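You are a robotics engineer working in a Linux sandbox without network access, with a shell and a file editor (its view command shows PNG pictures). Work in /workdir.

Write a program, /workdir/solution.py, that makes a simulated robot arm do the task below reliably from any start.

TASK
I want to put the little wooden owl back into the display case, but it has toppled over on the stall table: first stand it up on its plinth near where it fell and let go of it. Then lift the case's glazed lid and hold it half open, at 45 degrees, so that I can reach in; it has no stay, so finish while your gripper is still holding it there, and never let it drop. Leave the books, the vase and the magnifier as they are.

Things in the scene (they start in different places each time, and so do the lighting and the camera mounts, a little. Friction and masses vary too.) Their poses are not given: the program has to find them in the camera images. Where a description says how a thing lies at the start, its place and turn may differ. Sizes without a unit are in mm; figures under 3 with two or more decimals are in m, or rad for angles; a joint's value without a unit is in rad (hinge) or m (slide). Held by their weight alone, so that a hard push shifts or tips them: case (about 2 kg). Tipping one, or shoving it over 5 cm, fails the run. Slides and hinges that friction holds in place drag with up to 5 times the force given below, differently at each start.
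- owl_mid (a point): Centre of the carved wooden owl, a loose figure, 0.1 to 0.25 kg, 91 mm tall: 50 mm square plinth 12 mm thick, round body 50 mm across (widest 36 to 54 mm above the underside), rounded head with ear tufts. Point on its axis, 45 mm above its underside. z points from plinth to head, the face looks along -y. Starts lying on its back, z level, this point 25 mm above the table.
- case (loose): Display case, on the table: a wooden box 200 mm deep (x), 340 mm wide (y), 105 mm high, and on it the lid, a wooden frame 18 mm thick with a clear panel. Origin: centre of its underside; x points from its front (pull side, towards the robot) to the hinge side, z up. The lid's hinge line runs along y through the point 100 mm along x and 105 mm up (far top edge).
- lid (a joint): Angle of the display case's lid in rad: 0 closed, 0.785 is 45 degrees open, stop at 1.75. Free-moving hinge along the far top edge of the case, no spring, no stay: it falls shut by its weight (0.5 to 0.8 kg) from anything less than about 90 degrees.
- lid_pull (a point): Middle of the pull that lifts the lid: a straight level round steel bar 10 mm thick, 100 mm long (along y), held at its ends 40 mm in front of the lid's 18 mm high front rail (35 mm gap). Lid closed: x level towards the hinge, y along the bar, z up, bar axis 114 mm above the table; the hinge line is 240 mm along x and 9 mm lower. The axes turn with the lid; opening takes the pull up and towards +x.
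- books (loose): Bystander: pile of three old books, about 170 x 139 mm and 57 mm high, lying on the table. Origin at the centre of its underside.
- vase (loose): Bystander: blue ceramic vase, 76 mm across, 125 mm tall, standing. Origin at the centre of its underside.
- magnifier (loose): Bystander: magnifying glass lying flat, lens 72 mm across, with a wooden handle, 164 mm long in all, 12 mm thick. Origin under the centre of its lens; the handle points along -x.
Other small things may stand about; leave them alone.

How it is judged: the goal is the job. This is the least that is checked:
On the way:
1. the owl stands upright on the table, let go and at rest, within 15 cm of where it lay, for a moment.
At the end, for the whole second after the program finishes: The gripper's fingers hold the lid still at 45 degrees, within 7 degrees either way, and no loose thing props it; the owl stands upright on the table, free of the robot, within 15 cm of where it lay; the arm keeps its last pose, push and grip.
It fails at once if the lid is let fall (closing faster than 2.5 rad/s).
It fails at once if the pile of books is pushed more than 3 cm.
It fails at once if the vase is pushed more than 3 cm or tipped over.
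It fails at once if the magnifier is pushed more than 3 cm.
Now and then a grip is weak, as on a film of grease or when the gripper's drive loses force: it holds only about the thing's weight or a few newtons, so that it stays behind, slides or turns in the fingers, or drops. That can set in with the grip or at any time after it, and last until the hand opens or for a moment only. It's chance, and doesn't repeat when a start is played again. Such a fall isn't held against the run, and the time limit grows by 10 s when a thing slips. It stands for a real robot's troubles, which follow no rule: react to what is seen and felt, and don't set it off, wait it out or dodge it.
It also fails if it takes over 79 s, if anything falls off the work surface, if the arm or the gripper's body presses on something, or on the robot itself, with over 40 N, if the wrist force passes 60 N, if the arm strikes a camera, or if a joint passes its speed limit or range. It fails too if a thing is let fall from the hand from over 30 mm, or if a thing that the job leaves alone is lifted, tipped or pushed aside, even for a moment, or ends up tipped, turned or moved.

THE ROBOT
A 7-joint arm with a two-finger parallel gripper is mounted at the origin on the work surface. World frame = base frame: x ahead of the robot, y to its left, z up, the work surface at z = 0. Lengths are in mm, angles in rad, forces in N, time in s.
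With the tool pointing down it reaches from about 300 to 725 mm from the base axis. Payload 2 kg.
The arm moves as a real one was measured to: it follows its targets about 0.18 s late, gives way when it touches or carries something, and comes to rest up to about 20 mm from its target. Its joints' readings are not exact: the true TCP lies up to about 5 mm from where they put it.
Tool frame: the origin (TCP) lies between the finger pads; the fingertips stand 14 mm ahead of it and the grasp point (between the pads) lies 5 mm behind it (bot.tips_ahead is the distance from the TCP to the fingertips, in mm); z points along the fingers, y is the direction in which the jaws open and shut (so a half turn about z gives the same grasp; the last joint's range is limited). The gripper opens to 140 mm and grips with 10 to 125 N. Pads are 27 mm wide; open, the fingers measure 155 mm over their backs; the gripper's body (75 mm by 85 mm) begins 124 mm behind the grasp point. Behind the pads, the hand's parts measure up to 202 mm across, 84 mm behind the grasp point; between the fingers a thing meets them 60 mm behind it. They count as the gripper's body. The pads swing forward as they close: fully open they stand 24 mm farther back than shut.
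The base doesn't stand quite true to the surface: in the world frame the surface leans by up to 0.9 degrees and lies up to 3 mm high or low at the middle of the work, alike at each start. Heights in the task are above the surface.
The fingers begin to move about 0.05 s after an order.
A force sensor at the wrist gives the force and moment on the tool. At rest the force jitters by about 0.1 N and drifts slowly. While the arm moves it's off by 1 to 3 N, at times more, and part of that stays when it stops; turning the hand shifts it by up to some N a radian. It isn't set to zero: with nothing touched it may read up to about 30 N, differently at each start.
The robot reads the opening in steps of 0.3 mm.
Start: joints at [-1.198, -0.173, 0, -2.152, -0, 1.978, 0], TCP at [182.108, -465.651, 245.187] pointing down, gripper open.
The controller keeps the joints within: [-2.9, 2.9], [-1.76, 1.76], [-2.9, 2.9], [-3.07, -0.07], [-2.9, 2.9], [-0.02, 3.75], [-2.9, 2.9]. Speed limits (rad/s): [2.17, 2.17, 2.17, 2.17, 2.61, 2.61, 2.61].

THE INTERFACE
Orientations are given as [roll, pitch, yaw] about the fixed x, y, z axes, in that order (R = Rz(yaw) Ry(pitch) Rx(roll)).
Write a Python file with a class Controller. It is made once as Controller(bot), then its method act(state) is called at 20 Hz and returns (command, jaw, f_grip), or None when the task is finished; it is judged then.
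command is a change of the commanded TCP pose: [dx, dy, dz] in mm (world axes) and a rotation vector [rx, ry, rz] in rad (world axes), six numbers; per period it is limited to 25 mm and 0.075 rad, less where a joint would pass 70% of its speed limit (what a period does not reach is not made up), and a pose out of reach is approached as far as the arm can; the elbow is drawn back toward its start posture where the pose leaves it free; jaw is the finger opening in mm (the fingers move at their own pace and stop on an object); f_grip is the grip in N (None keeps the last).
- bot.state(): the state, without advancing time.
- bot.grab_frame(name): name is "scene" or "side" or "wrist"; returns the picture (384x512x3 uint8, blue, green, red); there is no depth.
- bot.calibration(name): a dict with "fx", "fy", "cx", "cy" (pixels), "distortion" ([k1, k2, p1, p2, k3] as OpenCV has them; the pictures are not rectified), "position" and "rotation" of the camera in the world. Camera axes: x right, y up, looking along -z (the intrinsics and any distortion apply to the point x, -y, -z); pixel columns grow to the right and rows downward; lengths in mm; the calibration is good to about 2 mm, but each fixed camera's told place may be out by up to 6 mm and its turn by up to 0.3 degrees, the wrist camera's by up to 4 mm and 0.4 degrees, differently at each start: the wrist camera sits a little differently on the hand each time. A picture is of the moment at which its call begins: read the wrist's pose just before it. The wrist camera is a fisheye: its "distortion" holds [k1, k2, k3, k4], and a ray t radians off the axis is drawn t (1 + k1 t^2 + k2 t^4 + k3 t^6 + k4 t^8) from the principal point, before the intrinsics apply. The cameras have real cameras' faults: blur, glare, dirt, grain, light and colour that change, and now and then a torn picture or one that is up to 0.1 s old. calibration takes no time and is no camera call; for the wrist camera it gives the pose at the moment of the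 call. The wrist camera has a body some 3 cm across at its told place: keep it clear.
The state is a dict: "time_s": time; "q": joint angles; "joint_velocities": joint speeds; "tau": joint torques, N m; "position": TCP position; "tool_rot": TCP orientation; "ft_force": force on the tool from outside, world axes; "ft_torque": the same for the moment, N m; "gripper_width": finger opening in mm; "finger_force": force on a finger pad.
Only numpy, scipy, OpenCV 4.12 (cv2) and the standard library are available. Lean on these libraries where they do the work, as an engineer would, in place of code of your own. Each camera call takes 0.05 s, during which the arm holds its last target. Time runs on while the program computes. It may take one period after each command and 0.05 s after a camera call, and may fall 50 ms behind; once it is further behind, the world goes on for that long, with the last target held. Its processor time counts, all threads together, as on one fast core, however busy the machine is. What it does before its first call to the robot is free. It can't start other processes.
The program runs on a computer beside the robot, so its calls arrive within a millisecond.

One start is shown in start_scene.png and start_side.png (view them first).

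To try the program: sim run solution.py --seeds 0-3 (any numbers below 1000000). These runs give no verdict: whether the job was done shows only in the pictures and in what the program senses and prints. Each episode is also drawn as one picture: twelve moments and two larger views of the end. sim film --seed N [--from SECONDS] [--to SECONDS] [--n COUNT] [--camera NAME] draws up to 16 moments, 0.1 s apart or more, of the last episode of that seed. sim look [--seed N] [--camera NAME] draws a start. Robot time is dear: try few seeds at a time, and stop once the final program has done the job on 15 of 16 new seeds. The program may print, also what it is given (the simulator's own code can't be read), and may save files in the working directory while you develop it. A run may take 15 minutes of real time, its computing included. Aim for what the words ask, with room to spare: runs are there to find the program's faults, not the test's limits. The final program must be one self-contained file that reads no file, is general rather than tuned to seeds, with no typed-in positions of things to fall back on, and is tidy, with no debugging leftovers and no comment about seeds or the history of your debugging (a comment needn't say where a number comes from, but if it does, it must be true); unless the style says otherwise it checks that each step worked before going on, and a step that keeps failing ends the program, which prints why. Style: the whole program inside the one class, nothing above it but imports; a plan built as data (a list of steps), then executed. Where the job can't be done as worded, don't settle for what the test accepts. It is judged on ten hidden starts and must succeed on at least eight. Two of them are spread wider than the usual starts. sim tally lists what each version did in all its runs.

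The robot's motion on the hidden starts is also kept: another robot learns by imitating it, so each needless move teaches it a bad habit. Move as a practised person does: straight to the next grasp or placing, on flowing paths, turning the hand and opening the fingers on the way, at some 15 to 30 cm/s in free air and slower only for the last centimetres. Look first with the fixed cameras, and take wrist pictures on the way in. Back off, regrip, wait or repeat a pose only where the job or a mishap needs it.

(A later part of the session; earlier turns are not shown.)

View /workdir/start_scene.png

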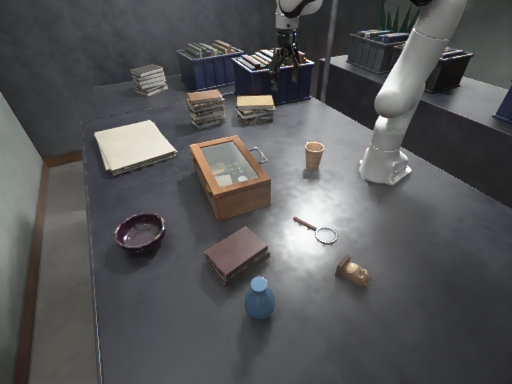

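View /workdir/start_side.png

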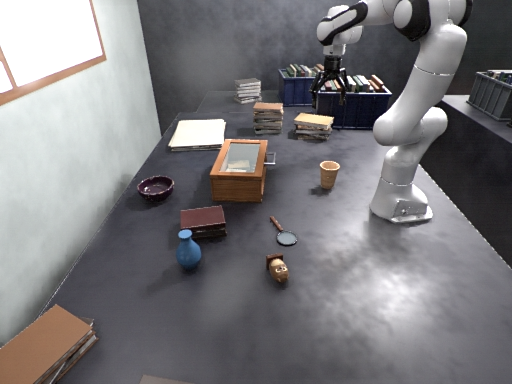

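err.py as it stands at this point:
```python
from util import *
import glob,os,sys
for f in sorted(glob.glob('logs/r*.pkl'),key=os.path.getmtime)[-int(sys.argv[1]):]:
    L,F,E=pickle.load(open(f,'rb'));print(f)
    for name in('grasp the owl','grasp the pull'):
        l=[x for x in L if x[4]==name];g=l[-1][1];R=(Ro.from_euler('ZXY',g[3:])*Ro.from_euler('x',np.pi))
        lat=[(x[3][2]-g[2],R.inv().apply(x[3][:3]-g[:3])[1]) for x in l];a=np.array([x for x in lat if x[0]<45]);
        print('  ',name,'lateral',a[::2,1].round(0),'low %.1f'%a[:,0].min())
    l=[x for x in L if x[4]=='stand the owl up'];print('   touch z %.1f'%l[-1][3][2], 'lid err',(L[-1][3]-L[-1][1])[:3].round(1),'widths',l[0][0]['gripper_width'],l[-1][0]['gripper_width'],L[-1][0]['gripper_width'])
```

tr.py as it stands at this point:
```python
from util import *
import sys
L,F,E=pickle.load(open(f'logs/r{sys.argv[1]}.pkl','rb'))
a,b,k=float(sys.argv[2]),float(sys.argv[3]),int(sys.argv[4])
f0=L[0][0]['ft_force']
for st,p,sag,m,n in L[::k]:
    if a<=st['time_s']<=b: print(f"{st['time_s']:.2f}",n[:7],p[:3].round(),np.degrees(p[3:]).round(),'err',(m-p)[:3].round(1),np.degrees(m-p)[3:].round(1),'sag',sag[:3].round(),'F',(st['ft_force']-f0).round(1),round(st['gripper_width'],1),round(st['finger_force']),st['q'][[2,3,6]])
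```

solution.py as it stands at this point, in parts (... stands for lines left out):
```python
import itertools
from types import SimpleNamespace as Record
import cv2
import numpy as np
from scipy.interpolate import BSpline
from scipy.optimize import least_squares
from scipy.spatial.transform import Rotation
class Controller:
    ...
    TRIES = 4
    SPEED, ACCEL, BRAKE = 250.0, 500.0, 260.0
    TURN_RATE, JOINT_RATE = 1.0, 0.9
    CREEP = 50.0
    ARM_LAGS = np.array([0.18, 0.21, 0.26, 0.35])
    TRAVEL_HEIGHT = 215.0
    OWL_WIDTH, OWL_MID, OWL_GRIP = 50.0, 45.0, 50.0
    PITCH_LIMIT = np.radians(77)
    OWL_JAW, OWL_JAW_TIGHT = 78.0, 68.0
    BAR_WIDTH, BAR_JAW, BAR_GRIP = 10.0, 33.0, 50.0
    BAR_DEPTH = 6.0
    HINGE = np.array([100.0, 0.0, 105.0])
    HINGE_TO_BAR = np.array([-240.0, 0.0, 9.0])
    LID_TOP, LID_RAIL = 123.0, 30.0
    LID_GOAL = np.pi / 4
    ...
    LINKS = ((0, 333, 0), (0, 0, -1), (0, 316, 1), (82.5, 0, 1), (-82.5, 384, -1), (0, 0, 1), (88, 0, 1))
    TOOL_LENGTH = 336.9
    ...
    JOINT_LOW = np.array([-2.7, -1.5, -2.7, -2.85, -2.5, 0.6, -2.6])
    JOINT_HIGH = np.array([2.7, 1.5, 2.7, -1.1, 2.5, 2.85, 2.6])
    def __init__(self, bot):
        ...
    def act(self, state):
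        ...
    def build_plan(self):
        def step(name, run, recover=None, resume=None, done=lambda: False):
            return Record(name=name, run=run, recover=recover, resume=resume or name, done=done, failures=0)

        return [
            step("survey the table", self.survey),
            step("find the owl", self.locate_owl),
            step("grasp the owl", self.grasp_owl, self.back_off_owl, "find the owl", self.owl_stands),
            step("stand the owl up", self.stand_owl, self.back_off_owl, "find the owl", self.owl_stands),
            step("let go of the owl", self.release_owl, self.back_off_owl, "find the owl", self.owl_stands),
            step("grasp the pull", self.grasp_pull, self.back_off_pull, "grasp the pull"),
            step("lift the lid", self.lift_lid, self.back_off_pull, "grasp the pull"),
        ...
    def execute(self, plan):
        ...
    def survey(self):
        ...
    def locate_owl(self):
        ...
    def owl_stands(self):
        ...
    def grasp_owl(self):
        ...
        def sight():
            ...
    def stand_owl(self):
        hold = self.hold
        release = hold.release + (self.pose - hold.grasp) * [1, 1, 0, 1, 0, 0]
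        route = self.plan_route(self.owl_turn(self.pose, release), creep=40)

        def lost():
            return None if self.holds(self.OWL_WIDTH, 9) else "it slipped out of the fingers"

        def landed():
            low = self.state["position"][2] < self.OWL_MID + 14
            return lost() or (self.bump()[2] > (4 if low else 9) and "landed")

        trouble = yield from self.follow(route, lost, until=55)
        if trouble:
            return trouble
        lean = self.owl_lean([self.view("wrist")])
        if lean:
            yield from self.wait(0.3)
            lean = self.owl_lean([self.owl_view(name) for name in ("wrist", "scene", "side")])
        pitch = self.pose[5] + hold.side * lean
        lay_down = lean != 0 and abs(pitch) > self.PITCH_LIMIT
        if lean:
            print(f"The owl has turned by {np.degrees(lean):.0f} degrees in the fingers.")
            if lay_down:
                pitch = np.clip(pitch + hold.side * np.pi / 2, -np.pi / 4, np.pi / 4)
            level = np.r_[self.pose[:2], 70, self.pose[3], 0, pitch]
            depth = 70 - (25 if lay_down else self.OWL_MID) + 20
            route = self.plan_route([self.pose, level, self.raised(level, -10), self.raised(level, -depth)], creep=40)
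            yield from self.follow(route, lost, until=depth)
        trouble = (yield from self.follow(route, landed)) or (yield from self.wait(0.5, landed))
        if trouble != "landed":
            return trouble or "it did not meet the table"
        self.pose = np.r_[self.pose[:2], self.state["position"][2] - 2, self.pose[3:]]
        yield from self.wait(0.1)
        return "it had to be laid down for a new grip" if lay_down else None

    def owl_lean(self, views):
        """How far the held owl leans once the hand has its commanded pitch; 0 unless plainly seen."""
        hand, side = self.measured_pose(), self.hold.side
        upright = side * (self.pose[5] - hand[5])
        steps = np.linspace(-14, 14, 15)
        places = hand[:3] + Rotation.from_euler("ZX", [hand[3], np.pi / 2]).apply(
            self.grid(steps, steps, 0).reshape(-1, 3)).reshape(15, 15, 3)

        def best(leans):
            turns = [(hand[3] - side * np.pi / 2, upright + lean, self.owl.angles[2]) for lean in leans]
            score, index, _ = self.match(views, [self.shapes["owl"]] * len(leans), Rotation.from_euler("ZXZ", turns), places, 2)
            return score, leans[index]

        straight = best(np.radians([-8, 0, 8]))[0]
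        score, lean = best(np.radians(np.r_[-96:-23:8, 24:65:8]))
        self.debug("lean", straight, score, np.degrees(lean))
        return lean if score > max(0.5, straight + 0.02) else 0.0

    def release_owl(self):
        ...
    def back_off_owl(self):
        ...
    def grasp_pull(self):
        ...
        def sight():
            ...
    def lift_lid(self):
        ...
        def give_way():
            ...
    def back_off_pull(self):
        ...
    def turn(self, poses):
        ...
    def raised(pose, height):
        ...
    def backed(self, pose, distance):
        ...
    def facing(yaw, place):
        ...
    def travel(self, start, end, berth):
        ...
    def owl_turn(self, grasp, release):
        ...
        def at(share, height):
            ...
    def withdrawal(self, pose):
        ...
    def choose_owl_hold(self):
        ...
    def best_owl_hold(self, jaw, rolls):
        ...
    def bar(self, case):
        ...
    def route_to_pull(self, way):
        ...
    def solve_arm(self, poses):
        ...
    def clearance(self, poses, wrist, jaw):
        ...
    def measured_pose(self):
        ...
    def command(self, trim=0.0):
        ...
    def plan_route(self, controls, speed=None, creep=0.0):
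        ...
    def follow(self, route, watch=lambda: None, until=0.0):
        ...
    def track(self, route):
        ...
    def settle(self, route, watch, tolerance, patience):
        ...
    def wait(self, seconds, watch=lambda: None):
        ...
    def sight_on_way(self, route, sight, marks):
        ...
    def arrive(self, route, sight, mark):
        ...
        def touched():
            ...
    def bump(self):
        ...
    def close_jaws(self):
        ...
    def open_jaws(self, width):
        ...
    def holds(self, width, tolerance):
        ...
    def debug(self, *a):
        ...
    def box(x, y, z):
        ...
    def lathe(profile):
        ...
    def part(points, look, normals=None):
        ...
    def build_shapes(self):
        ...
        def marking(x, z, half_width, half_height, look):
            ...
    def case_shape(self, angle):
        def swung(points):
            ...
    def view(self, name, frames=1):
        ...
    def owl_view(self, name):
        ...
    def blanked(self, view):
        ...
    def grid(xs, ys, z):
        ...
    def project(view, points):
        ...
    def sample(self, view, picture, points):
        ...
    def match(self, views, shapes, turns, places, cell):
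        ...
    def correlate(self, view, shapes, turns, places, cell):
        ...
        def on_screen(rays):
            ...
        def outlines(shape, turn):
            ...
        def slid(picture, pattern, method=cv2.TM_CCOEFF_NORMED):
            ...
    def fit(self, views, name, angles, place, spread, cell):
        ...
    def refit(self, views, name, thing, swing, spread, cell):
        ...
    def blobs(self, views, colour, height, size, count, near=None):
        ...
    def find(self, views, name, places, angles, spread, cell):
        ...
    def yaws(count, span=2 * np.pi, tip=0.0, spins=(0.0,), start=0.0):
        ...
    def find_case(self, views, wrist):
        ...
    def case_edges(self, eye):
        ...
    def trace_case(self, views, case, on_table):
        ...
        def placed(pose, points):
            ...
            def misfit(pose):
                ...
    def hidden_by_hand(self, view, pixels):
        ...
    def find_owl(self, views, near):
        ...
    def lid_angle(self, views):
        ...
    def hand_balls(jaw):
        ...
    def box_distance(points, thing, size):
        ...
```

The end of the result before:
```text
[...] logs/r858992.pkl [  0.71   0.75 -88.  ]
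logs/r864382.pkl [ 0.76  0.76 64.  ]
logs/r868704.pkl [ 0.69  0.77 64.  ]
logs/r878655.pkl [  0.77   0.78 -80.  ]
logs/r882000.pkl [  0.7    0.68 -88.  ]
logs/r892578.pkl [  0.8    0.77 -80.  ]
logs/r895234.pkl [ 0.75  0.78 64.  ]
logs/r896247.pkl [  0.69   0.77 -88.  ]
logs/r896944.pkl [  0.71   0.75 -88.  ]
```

```bash
cd /workdir; python3 - <<'E'
s=open('solution.py').read()
s=s.replace('''        lean = self.owl_lean([self.view("wrist")])
        if lean:
            yield from self.wait(0.3)
            lean = self.owl_lean([self.owl_view(name) for name in ("wrist", "scene", "side")])
''','''        lean = self.owl_lean()
        if lean:
            yield from self.wait(0.3)
            lean = self.owl_lean()
''').replace("def owl_lean(self, views):","def owl_lean(self):").replace('''        hand, side = self.measured_pose(), self.hold.side
        upright''','''        views = [self.owl_view("wrist")]
        self.state = self.bot.state()
        views += [self.owl_view("scene"), self.owl_view("side")]
        hand, side = self.measured_pose(), self.hold.side
        upright''').replace("straight + 0.02","straight + 0.025").replace("lost, until=55)","lost, until=52)")
open('solution.py','w').write(s)
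E
cat > inj.txt <<'E'

Logged = Controller
class Controller(Logged):
    n1=n2=0; hack=0
    def choose_owl_hold(s):
        h=super().choose_owl_hold(); s.n1+=1
        if MODE=='short' and s.n1==1: h.release[5]+=h.side*0.7
        return h
    def act(s,st):
        c=super().act(st)
        if c is None: return c
        t0,name=s.E[-1]; dt=st['time_s']-t0; first=[n for _,n in s.E].count(name)==1
        if MODE=='drop' and first and ((name=='stand the owl up' and dt>T1) or (name=='lift the lid' and dt>0.6)):
            if not s.hack or s.hack[0]!=name: s.hack=(name,st['time_s'])
            if st['time_s']<s.hack[1]+0.3:
                return c[0],(56 if name[0]=='s' else 15),c[2]
        return c
E
(cat solution.py wrap.txt inj.txt; echo "MODE='short'") > dev_a.py; (cat solution.py wrap.txt inj.txt; echo "MODE='drop';T1=1.1") > dev_b.py
sim run dev_a.py --seeds 107 | grep -v "case \["; sim run dev_b.py --seeds 110-111| grep -v "case \["
```

```text
seed 107: ran (22.82 s, 1.07 s of it while the program computed)
  peaks (forces smoothed over 0.04 s; joint_speed as a share of its limit): {'wrist_N': 7.21, 'joint_speed': 0.42}
  printed:
    0.60 owl 2 [0.84 [546.5 156.   25. ] [ 34.5 -90.    0. ]]
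    0.60 hold [-55.   0. -45.] [-145.    0.   45.] 2.16 68.00
    4.66 owl 1 [0.84 [549.7 155.2  25. ] [ 34.5 -90.    0. ]]
    4.81 owl 1 [0.81 [548.9 175.2  25. ] [ 34.5 -90.    0. ]]
    4.96 owl 1 [0.72 [549.7 156.   25. ] [ 32.2 -90.    0. ]]
    5.21 owl 1 [0.65 [549.7 156.   25. ] [ 34.5 -90.    0. ]]
    9.16 lean 0.70968664 0.78149086 -40.00
    9.68 lean 0.7053386 0.7799378 -32.00
    The owl has turned by -32 degrees in the fingers.
    14.42 check [0.85 [547.  154.6  45. ] [-54.7   0.    0. ]]
    14.42 check [0.72 [547.  150.1  25. ] [-54.7 -90.    0. ]]
    21.12 lid 45.00
    The owl stands and the lid is held half open.
    tag 885727 [(0.0, 'survey'), (0.1, 'find'), (0.6, 'grasp'), (6.8, 'stand'), (13.1, 'let'), (14.4, 'grasp'), (18.8, 'lift')]
seed 107 drawn, picture: /workdir/pics/film_61_107.png
1 run
seed 110: ran (27.0 s, 1.8 s of it while the program computed)
  peaks (forces smoothed over 0.04 s; joint_speed as a share of its limit): {'wrist_N': 8.81, 'joint_speed': 0.45}
  printed:
    0.59 owl 2 [0.77 [398.5 322.5  25. ] [ 37. -90.   0.]]
    0.59 hold [-53.   0. -20.] [-68.   0.  70.] 28.74 78.00
    5.19 owl 1 [0.91 [402.5 321.7  25. ] [ 34.7 -90.    0. ]]
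    5.34 owl 1 [0.91 [402.5 322.5  25. ] [ 34.7 -90.    0. ]]
    5.49 owl 1 [0.91 [403.3 322.5  25. ] [ 34.7 -90.    0. ]]
    5.74 owl 1 [0.90 [403.3 322.5  25. ] [ 34.7 -90.    0. ]]
    8.6 s: could not stand the owl up: it slipped out of the fingers
    10.94 owl 3 [0.82 [373.5 335.5  25. ] [ 30.5 -90.    0. ]]
    10.94 hold [-59.   0. -20.] [-59.   0.  70.] 28.74 78.00
    12.74 owl 1 [0.91 [375.1 335.5  25. ] [ 30.5 -90.    0. ]]
    12.94 owl 1 [0.91 [375.1 336.3  25. ] [ 30.5 -90.    0. ]]
    13.09 owl 1 [0.87 [375.9 336.3  25. ] [ 30.5 -90.    0. ]]
    13.29 owl 1 [0.83 [374.3 339.5  25. ] [ 32.8 -90.    0. ]]
    17.14 lean 0.7766652 0.74739426 24.00
    19.77 check [0.82 [401.6 326.1  45. ] [26.1  0.   0. ]]
    19.77 check [0.62 [398.6 324.6  25. ] [341.1 -90.    0. ]]
    25.27 lid 42.00
    The owl stands and the lid is held half open.
    tag 861755 [(0.0, 'survey'), (0.1, 'find'), (0.6, 'grasp'), (7.0, 'stand'), (10.9, 'find'), (10.9, 'grasp'), (14.4, 'stand'), (18.4, 'let'), (19.8, 'grasp'), (23.4, 'lift')]
seed 111: ran (26.53 s, 1.78 s of it while the program computed)
  peaks (forces smoothed over 0.04 s; joint_speed as a share of its limit): {'wrist_N': 7.53, 'joint_speed': 0.49}
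  printed:
    0.60 owl 2 [0.89 [471.5 344.   25. ] [ 49. -90.   0.]]
    0.60 hold [-41.   0. -26.] [-86.   0.  64.] 26.25 78.00
    5.20 owl 1 [0.87 [476.3 343.2  25. ] [ 49. -90.   0.]]
    5.35 owl 1 [0.87 [476.3 343.2  25. ] [ 49. -90.   0.]]
    5.50 owl 1 [0.87 [476.3 343.2  25. ] [ 49. -90.   0.]]
    5.75 owl 1 [0.87 [476.3 343.2  25. ] [ 49. -90.   0.]]
    7.5 s: could not stand the owl up: it slipped out of the fingers
    9.45 owl 3 [0.86 [474.  344.5  25. ] [ 45. -90.   0.]]
    9.45 hold [-45.   0. -20.] [-90.   0.  70.] 28.74 78.00
    11.31 owl 1 [0.86 [477.2 343.7  25. ] [ 45. -90.   0.]]
    11.46 owl 1 [0.86 [476.4 343.7  25. ] [ 47.3 -90.    0. ]]
    11.61 owl 1 [0.87 [473.2 346.9  25. ] [ 47.3 -90.    0. ]]
    11.86 owl 1 [0.85 [475.6 344.5  25. ] [ 47.3 -90.    0. ]]
    15.76 lean 0.80937433 0.7556425 24.00
    18.32 check [0.82 [475.6 345.3  45. ] [2.1 0.  0. ]]
    18.32 check [0.65 [475.6 328.8  25. ] [182.1 -90.    0. ]]
    24.82 lid 42.00
    The owl stands and the lid is held half open.
    tag 877299 [(0.0, 'survey'), (0.1, 'find'), (0.6, 'grasp'), (6.9, 'stand'), (9.4, 'find'), (9.4, 'grasp'), (13.0, 'stand'), (17.0, 'let'), (18.3, 'grasp'), (22.5, 'lift')]
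seed 110 drawn, picture: /workdir/pics/film_63_110.png
seed 111 drawn, picture: /workdir/pics/film_63_111.png
2 run
```

```bash
cd /workdir; python3 err.py 3; python3 tr.py 877299 6.5 8 2;  python3 tr.py 877299 22 26 2; sim film --seed 107 --from 4.5 --to 14.5 --n 16 --camera side
```

View /workdir/pics/film_61_107.png

```text
logs/r885727.pkl
   grasp the owl lateral [ 0.  2.  2.  2.  0. -2. -4. -5. -5. -6. -6. -6. -5. -4. -3.] low -1.9
   grasp the pull lateral [-123. -122. -122. -123. -123.    1.    3.    5.    4.    1.   -2.   -3.   -3.   -1.    1.   -1.] low -1.3
   touch z 49.5 lid err [-3.5  0.5  0.7] widths 47.144000000000005 47.144000000000005 7.1000000000000005
logs/r861755.pkl
   grasp the owl lateral [-13. -15. -16. -17. -18. -20. -22. -23. -22. -22. -21.  -4.  -4.  -2.  -1.  -0.   0.   0.   0.   0.   0.] low -1.1
   grasp the pull lateral [ 6.  6.  6.  3.  1. -0. -1. -1. -0.  1.] low -0.3
   touch z 34.5 lid err [-1.1  0.9  1. ] widths 47.428000000000004 47.144000000000005 6.532000000000001
logs/r877299.pkl
   grasp the owl lateral [ 4.  2.  0. -2. -4. -5. -5. -4. -3. -2.  2.  2.  1.  0. -0. -0.  0.  1.  1.  1.] low -0.8
   grasp the pull lateral [ 2.  3.  4.  3. -0. -3. -4. -4. -2. -1.  0.] low -0.9
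   touch z 36.7 lid err [-3.2 -0.6  1.2] widths 47.428000000000004 47.144000000000005 6.532000000000001
6.55 grasp t [476. 343.  25.] [-41.   0. -26.] err [3.9 3.6 7.4] [-0.   0.2 -0.2] sag [ 3.  3. -1.] F [0.2 0.8 0.1] 78.1 0 [ 0.34 -2.07  2.13]
6.65 grasp t [476. 343.  25.] [-41.   0. -26.] err [3.8 1.8 2.7] [ 0.   0.1 -0.2] sag [ 3.  3. -1.] F [ 0.2  0.5 -0.1] 78.1 0 [ 0.32 -2.08  2.13]
6.75 grasp t [476. 343.  25.] [-41.   0. -26.] err [ 3.8  0.5 -0.1] [ 0.1  0.  -0.3] sag [ 3.  3. -1.] F [ 0.7  0.4 -0.1] 68.2 0 [ 0.3  -2.08  2.13]
6.85 grasp t [476. 343.  25.] [-41.   0. -26.] err [ 4.3  0.2 -0.6] [ 0.2  0.1 -0.5] sag [ 3.  3. -1.] F [0.3 1.9 0.4] 47.4 50 [ 0.29 -2.08  2.13]
6.95 stand t [476. 343.  29.] [-41.   0. -26.] err [ 4.8  1.  -4.4] [ 0.5  0.1 -0.8] sag [ 0.  3. -1.] F [-1.3  0.3  4.9] 47.4 50 [ 0.27 -2.08  2.13]
7.05 stand t [476. 343.  37.] [-41.   0. -25.] err [  4.7   1.  -12.8] [ 0.8  0.1 -1.6] sag [-1.  2. -1.] F [0.5 0.2 2.1] 47.1 50 [ 0.26 -2.08  2.13]
7.15 stand t [476. 343.  46.] [-42.   0. -24.] err [  3.8   1.3 -21.5] [ 1.   0.3 -2.9] sag [-2.  2.  1.] F [ 0.6  0.3 -0.3] 49.7 7 [ 0.24 -2.08  2.13]
7.25 stand t [476. 343.  53.] [-43.   0. -21.] err [  1.4   1.8 -26.9] [ 1.2  0.3 -4.4] sag [-2.  2.  3.] F [ 0.1  0.2 -0.9] 49.7 6 [ 0.23 -2.08  2.12]
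7.35 stand t [476. 343.  58.] [-45.   0. -18.] err [ -1.2   2.5 -27. ] [ 2.   0.2 -6. ] sag [-1.  1.  7.] F [ 0.1  0.6 -1.4] 49.7 5 [ 0.23 -2.08  2.08]
7.45 stand t [476. 343.  62.] [-47.   0. -14.] err [ -2.8   3.2 -21.5] [ 2.9  0.  -7.4] sag [-0. -0.  8.] F [-0.2  0.9  0.9] 49.1 2 [ 0.22 -2.08  2.02]
7.55 stand t [476. 343.  64.] [-48.   0. -13.] err [ -3.1   3.5 -11.1] [ 2.8  0.1 -6.4] sag [ 0. -1.  9.] F [-1.3  0.6  3.7] 39.5 5 [ 0.21 -2.08  1.96]
7.65 stand t [476. 343.  64.] [-48.   0. -13.] err [-1.2  2.5  2.3] [ 1.6  0.4 -3.4] sag [ 0. -1.  9.] F [-1.8  0.4  0.9] 36.6 0 [ 0.21 -2.08  1.89]
7.75 stand t [476. 343.  64.] [-48.   0. -13.] err [ 2.9 -2.4  9.7] [ 0.7  0.6 -1.6] sag [ 0. -1.  9.] F [ 0.9 -0.3  2. ] 61.3 0 [ 0.2  -2.08  1.84]
7.85 stand t [476. 344.  68.] [-48.   0. -13.] err [ 5.2 -6.5  6.7] [ 0.2  0.5 -1.1] sag [-2.  2.  3.] F [ 0.7 -0.5  0.3] 77.8 0 [ 0.2  -2.08  1.82]
7.95 stand t [475. 344.  76.] [-48.   0. -13.] err [ 4.7 -7.3 -2.8] [ 0.   0.4 -0.8] sag [-3.  4.  1.] F [ 0.3 -1.2  0.5] 78.1 0 [ 0.2  -2.08  1.82]
22.07 grasp t [ 370. -345.  113.] [-88.  16.   0.] err [ 0.1  0.6 12.9] [0.1 0.3 0.1] sag [ 6. -6.  1.] F [ 0.2 -0.6  0.6] 32.9 0 [-0.37 -2.53  0.46]
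22.18 grasp t [ 370. -345.  113.] [-88.  16.   0.] err [1.3 0.1 8.8] [0.1 0.3 0. ] sag [ 5. -6. -0.] F [-0.1 -0.8  0.9] 32.9 0 [-0.36 -2.53  0.45]
22.27 grasp t [ 370. -345.  113.] [-88.  16.   0.] err [ 1.3 -0.3  4. ] [0.1 0.1 0. ] sag [ 5. -6. -1.] F [-0.8 -0.6  0.2] 32.9 0 [-0.35 -2.53  0.44]
22.38 grasp t [ 370. -345.  113.] [-88.  16.   0.] err [ 0.6 -0.6  0.3] [ 0.  -0.2  0.1] sag [ 5. -6. -1.] F [ 0.1 -0.4 -0.3] 23.0 0 [-0.34 -2.53  0.44]
22.48 grasp t [ 370. -345.  113.] [-88.  16.   0.] err [ 0.  -1.5 -0.8] [-0.2 -0.2  0.1] sag [ 5. -6. -1.] F [ 3.4 -1.2 -2.2] 7.1 49 [-0.33 -2.53  0.44]
22.57 lift th [ 370. -345.  116.] [-88.  16.   0.] err [-0.2 -1.6 -4.7] [-0.3 -0.2  0.1] sag [ 5. -5. -0.] F [-0.  -0.2  0.3] 7.1 49 [-0.32 -2.53  0.44]
22.68 lift th [ 371. -345.  125.] [-88.  16.   0.] err [ -0.9  -1.7 -13.3] [-0.3 -0.2  0.1] sag [ 5. -4.  0.] F [ 0.2 -0.6 -0.8] 7.1 49 [-0.31 -2.53  0.44]
22.77 lift th [ 372. -345.  139.] [-88.  16.   0.] err [ -2.4  -1.8 -26.9] [-0.3 -0.2  0. ] sag [ 5. -4.  1.] F [ 0.3 -0.5 -2.4] 7.1 49 [-0.3  -2.53  0.44]
22.88 lift th [ 375. -345.  154.] [-88.  16.   0.] err [ -4.8  -2.1 -41.2] [-0.2 -0.3 -0.1] sag [ 5. -3.  4.] F [-1.6  0.2 -3.1] 7.1 49 [-0.29 -2.53  0.44]
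22.98 lift th [ 379. -345.  168.] [-88.  16.   0.] err [ -7.9  -2.7 -51.6] [ 0.2 -0.3 -0.1] sag [ 5. -3. 10.] F [-1.5 -0.5 -4.4] 7.1 49 [-0.28 -2.52  0.44]
23.07 lift th [ 383. -344.  182.] [-88.  16.   0.] err [-10.7  -3.9 -54.5] [ 0.5 -0.4 -0.1] sag [ 6. -2. 15.] F [-2.6 -0.2 -4.1] 7.1 49 [-0.27 -2.5   0.45]
23.18 lift th [ 388. -344.  196.] [-88.  16.   0.] err [-12.8  -4.7 -50.9] [ 0.6 -0.4  0. ] sag [ 6. -0. 19.] F [-3.   0.5 -4.1] 7.1 49 [-0.26 -2.48  0.48]
23.27 lift th [ 395. -344.  210.] [-88.  16.   0.] err [-13.   -4.8 -42. ] [ 0.8 -0.  -0.1] sag [ 6.  1. 20.] F [-3.  -0.1 -1.8] 15.1 2 [-0.24 -2.45  0.5 ]
23.38 lift th [ 402. -344.  223.] [-88.  16.   0.] err [-12.8  -4.6 -31.3] [ 0.9  0.7 -0.4] sag [ 5.  2. 18.] F [-1.1 -2.4 -1.6] 15.1 1 [-0.23 -2.42  0.53]
23.48 lift th [ 410. -343.  236.] [-88.  16.   0.] err [-12.6  -3.8 -22.9] [ 0.9  1.2 -0.8] sag [ 3.  3. 14.] F [-1.6 -2.   0.5] 15.1 1 [-0.21 -2.39  0.55]
23.57 lift th [ 418. -343.  248.] [-88.  16.   0.] err [-14.9  -3.6 -19.6] [ 0.5  1.4 -1. ] sag [ 1.  3. 10.] F [ 0.1 -3.4 -2.7] 6.8 51 [-0.2  -2.36  0.58]
23.68 lift th [ 427. -342.  259.] [-88.  16.   0.] err [-17.7  -3.  -20.4] [ 0.2  1.2 -1. ] sag [1. 4. 8.] F [ 0.6 -4.2 -4.2] 6.5 51 [-0.18 -2.33  0.61]
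23.77 lift th [ 434. -342.  267.] [-88.  16.   0.] err [-20.6  -1.3 -21.7] [ 0.1  0.6 -0.8] sag [1. 4. 8.] F [-1.3 -2.8 -4.2] 6.8 51 [-0.17 -2.3   0.63]
23.88 lift th [ 440. -342.  273.] [-88.  16.   0.] err [-21.2  -1.  -20.5] [-0.   0.1 -0.5] sag [3. 4. 9.] F [-0.9 -3.7 -1.7] 6.8 51 [-0.16 -2.27  0.65]
23.98 lift th [ 444. -342.  277.] [-88.  16.   0.] err [-19.2  -1.  -16.6] [-0.  -0.2 -0.3] sag [ 5.  4. 10.] F [-1.2 -3.4 -4.5] 6.5 50 [-0.15 -2.24  0.66]
24.07 lift th [ 447. -342.  280.] [-88.  16.   0.] err [-15.6  -0.9 -11.8] [-0.  -0.3 -0.1] sag [ 6.  4. 11.] F [-2.  -2.4 -3.2] 6.5 50 [-0.15 -2.2   0.67]
24.18 lift th [ 447. -342.  280.] [-88.  16.   0.] err [-9.9 -0.7 -5.5] [-0.  -0.3 -0.1] sag [ 8.  4. 10.] F [-3.7 -2.  -1.4] 6.5 50 [-0.14 -2.18  0.68]
24.27 lift th [ 447. -342.  280.] [-88.  16.   0.] err [-5.6 -0.6 -1.1] [ 0.  -0.4 -0. ] sag [ 8.  4. 10.] F [-2.6 -2.2 -0.7] 6.5 50 [-0.13 -2.16  0.69]
24.38 lift th [ 447. -342.  280.] [-88.  16.   0.] err [-3.8 -0.6  0.7] [ 0.  -0.4  0. ] sag [ 9.  5. 10.] F [-3.9 -1.7 -0.3] 6.5 50 [-0.13 -2.15  0.69]
24.48 lift th [ 447. -342.  280.] [-88.  16.   0.] err [-3.3 -0.6  1.2] [ 0.  -0.4  0. ] sag [10.  5. 10.] F [-4.2 -1.3 -0. ] 6.5 50 [-0.13 -2.15  0.69]
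24.57 lift th [ 447. -342.  280.] [-88.  16.   0.] err [-3.3 -0.6  1.2] [ 0.  -0.5 -0. ] sag [11.  5.  9.] F [-3.9 -1.4 -0.1] 6.5 50 [-0.13 -2.15  0.69]
24.68 lift th [ 447. -342.  280.] [-88.  16.   0.] err [-3.2 -0.6  1.2] [ 0.1 -0.5 -0. ] sag [12.  5.  9.] F [-4.1 -1.5 -0.1] 6.5 50 [-0.13 -2.15  0.69]
24.77 lift th [ 447. -342.  280.] [-88.  16.   0.] err [-3.2 -0.6  1.2] [ 0.1 -0.5 -0. ] sag [13.  5.  9.] F [-4.1 -1.7  0.1] 6.5 50 [-0.12 -2.15  0.69]
25.03 lift th [ 447. -342.  280.] [-88.  16.   0.] err [-3.2 -0.6  1.2] [ 0.1 -0.5 -0.1] sag [13.  5.  9.] F [-4.2 -1.6  0.3] 6.5 50 [-0.12 -2.15  0.69]
picture: /workdir/pics/part_0_107.png
```

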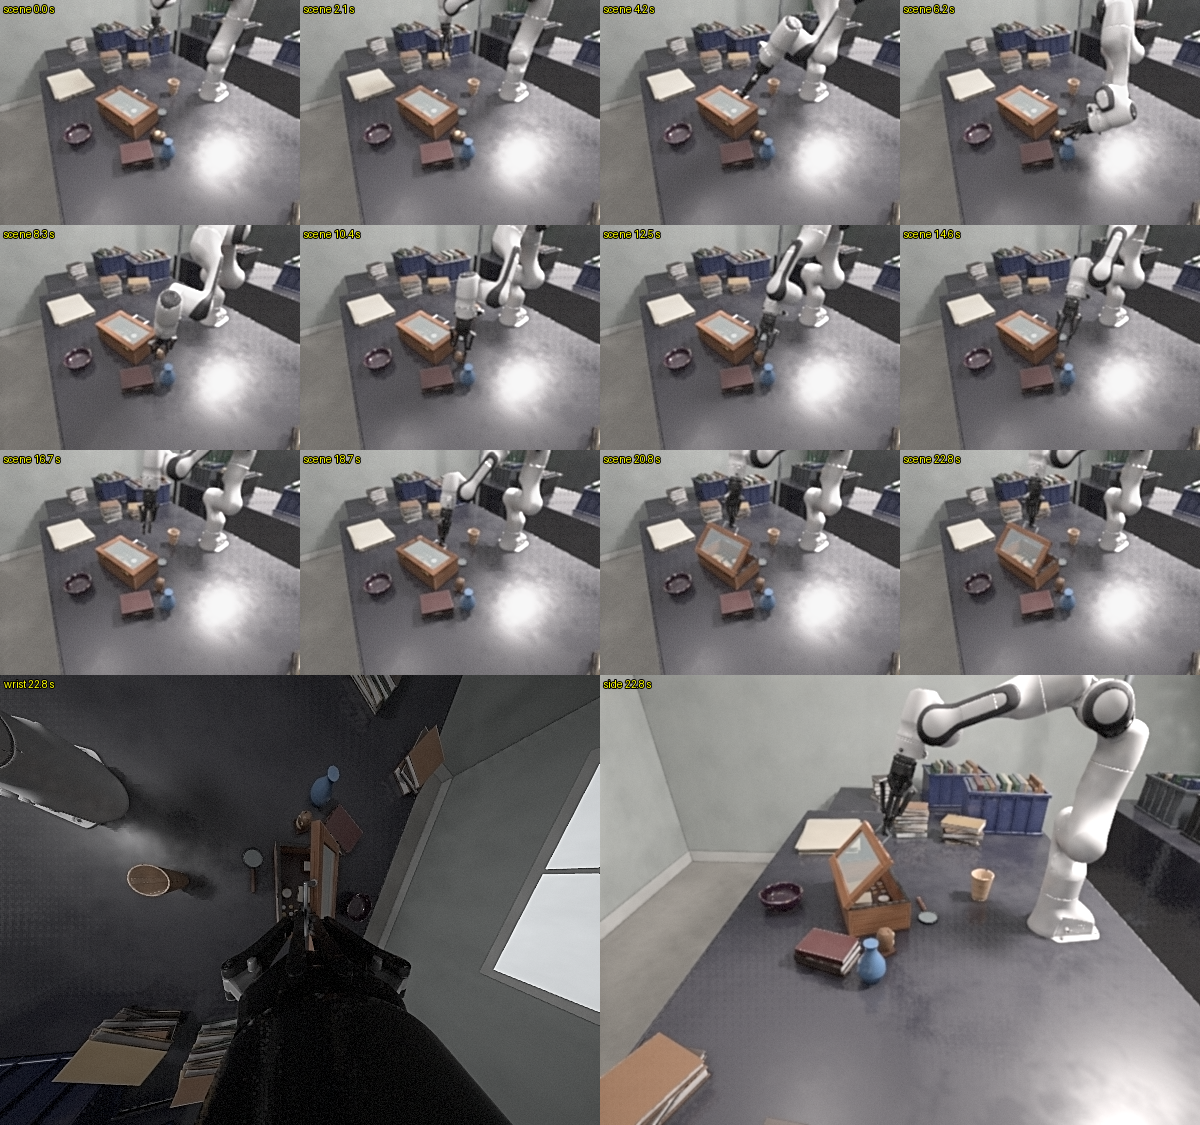

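View /workdir/pics/part_0_107.png

```bash
cd /workdir; (cat solution.py; cat <<'E'

Base=Controller
class Controller(Base):
    def execute(s,plan):
        s.jaw=0
        for x,y in ((300,-400),(340,150),(380,420),(560,480)):
            g=np.r_[x,y,0,np.arctan2(y,x),0,0]
            r=s.plan_route(s.travel(s.pose,s.raised(g,170),500)+[s.raised(g,80),s.raised(g,-10)],creep=50)
            yield from s.follow(r,until=50)
            yield from s.follow(r,lambda:s.bump()[2]>5)
            yield from s.wait(.4)
            print(x,y,'surface',s.state['position'][2]-14,s.state['ft_force'])
            yield from s.follow(s.plan_route([s.pose,s.raised(g,170)]))
E
) > dev_a.py; sim run dev_a.py --seeds 1
```

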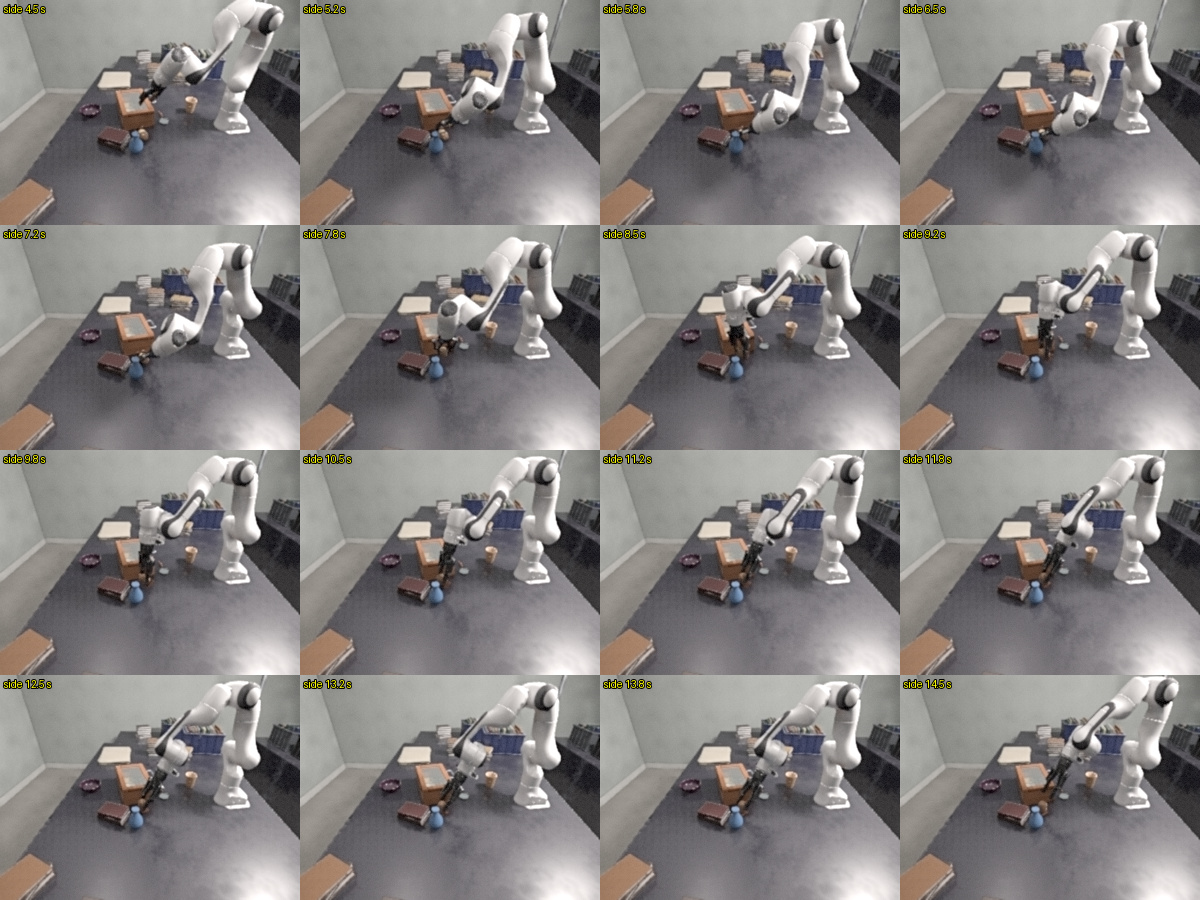

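```text
seed 1: ran (21.6 s)
  peaks (forces smoothed over 0.04 s; joint_speed as a share of its limit): {'wrist_N': 26.58, 'joint_speed': 0.45}
  printed:
    300 -400 surface 4.934661361837694 [-0.01436468 -4.35563294  9.7704518 ]
    340 150 surface 0.3359737828797904 [-3.83172911 -3.72945763 15.41860838]
    380 420 surface -1.6398887857368205 [-2.98487709 -4.94886754 14.01542548]
    560 480 surface -3.550439128037505 [-0.67235407 -4.0336255   8.06182163]
seed 1 drawn, picture: /workdir/pics/film_64_1.png
1 run
```

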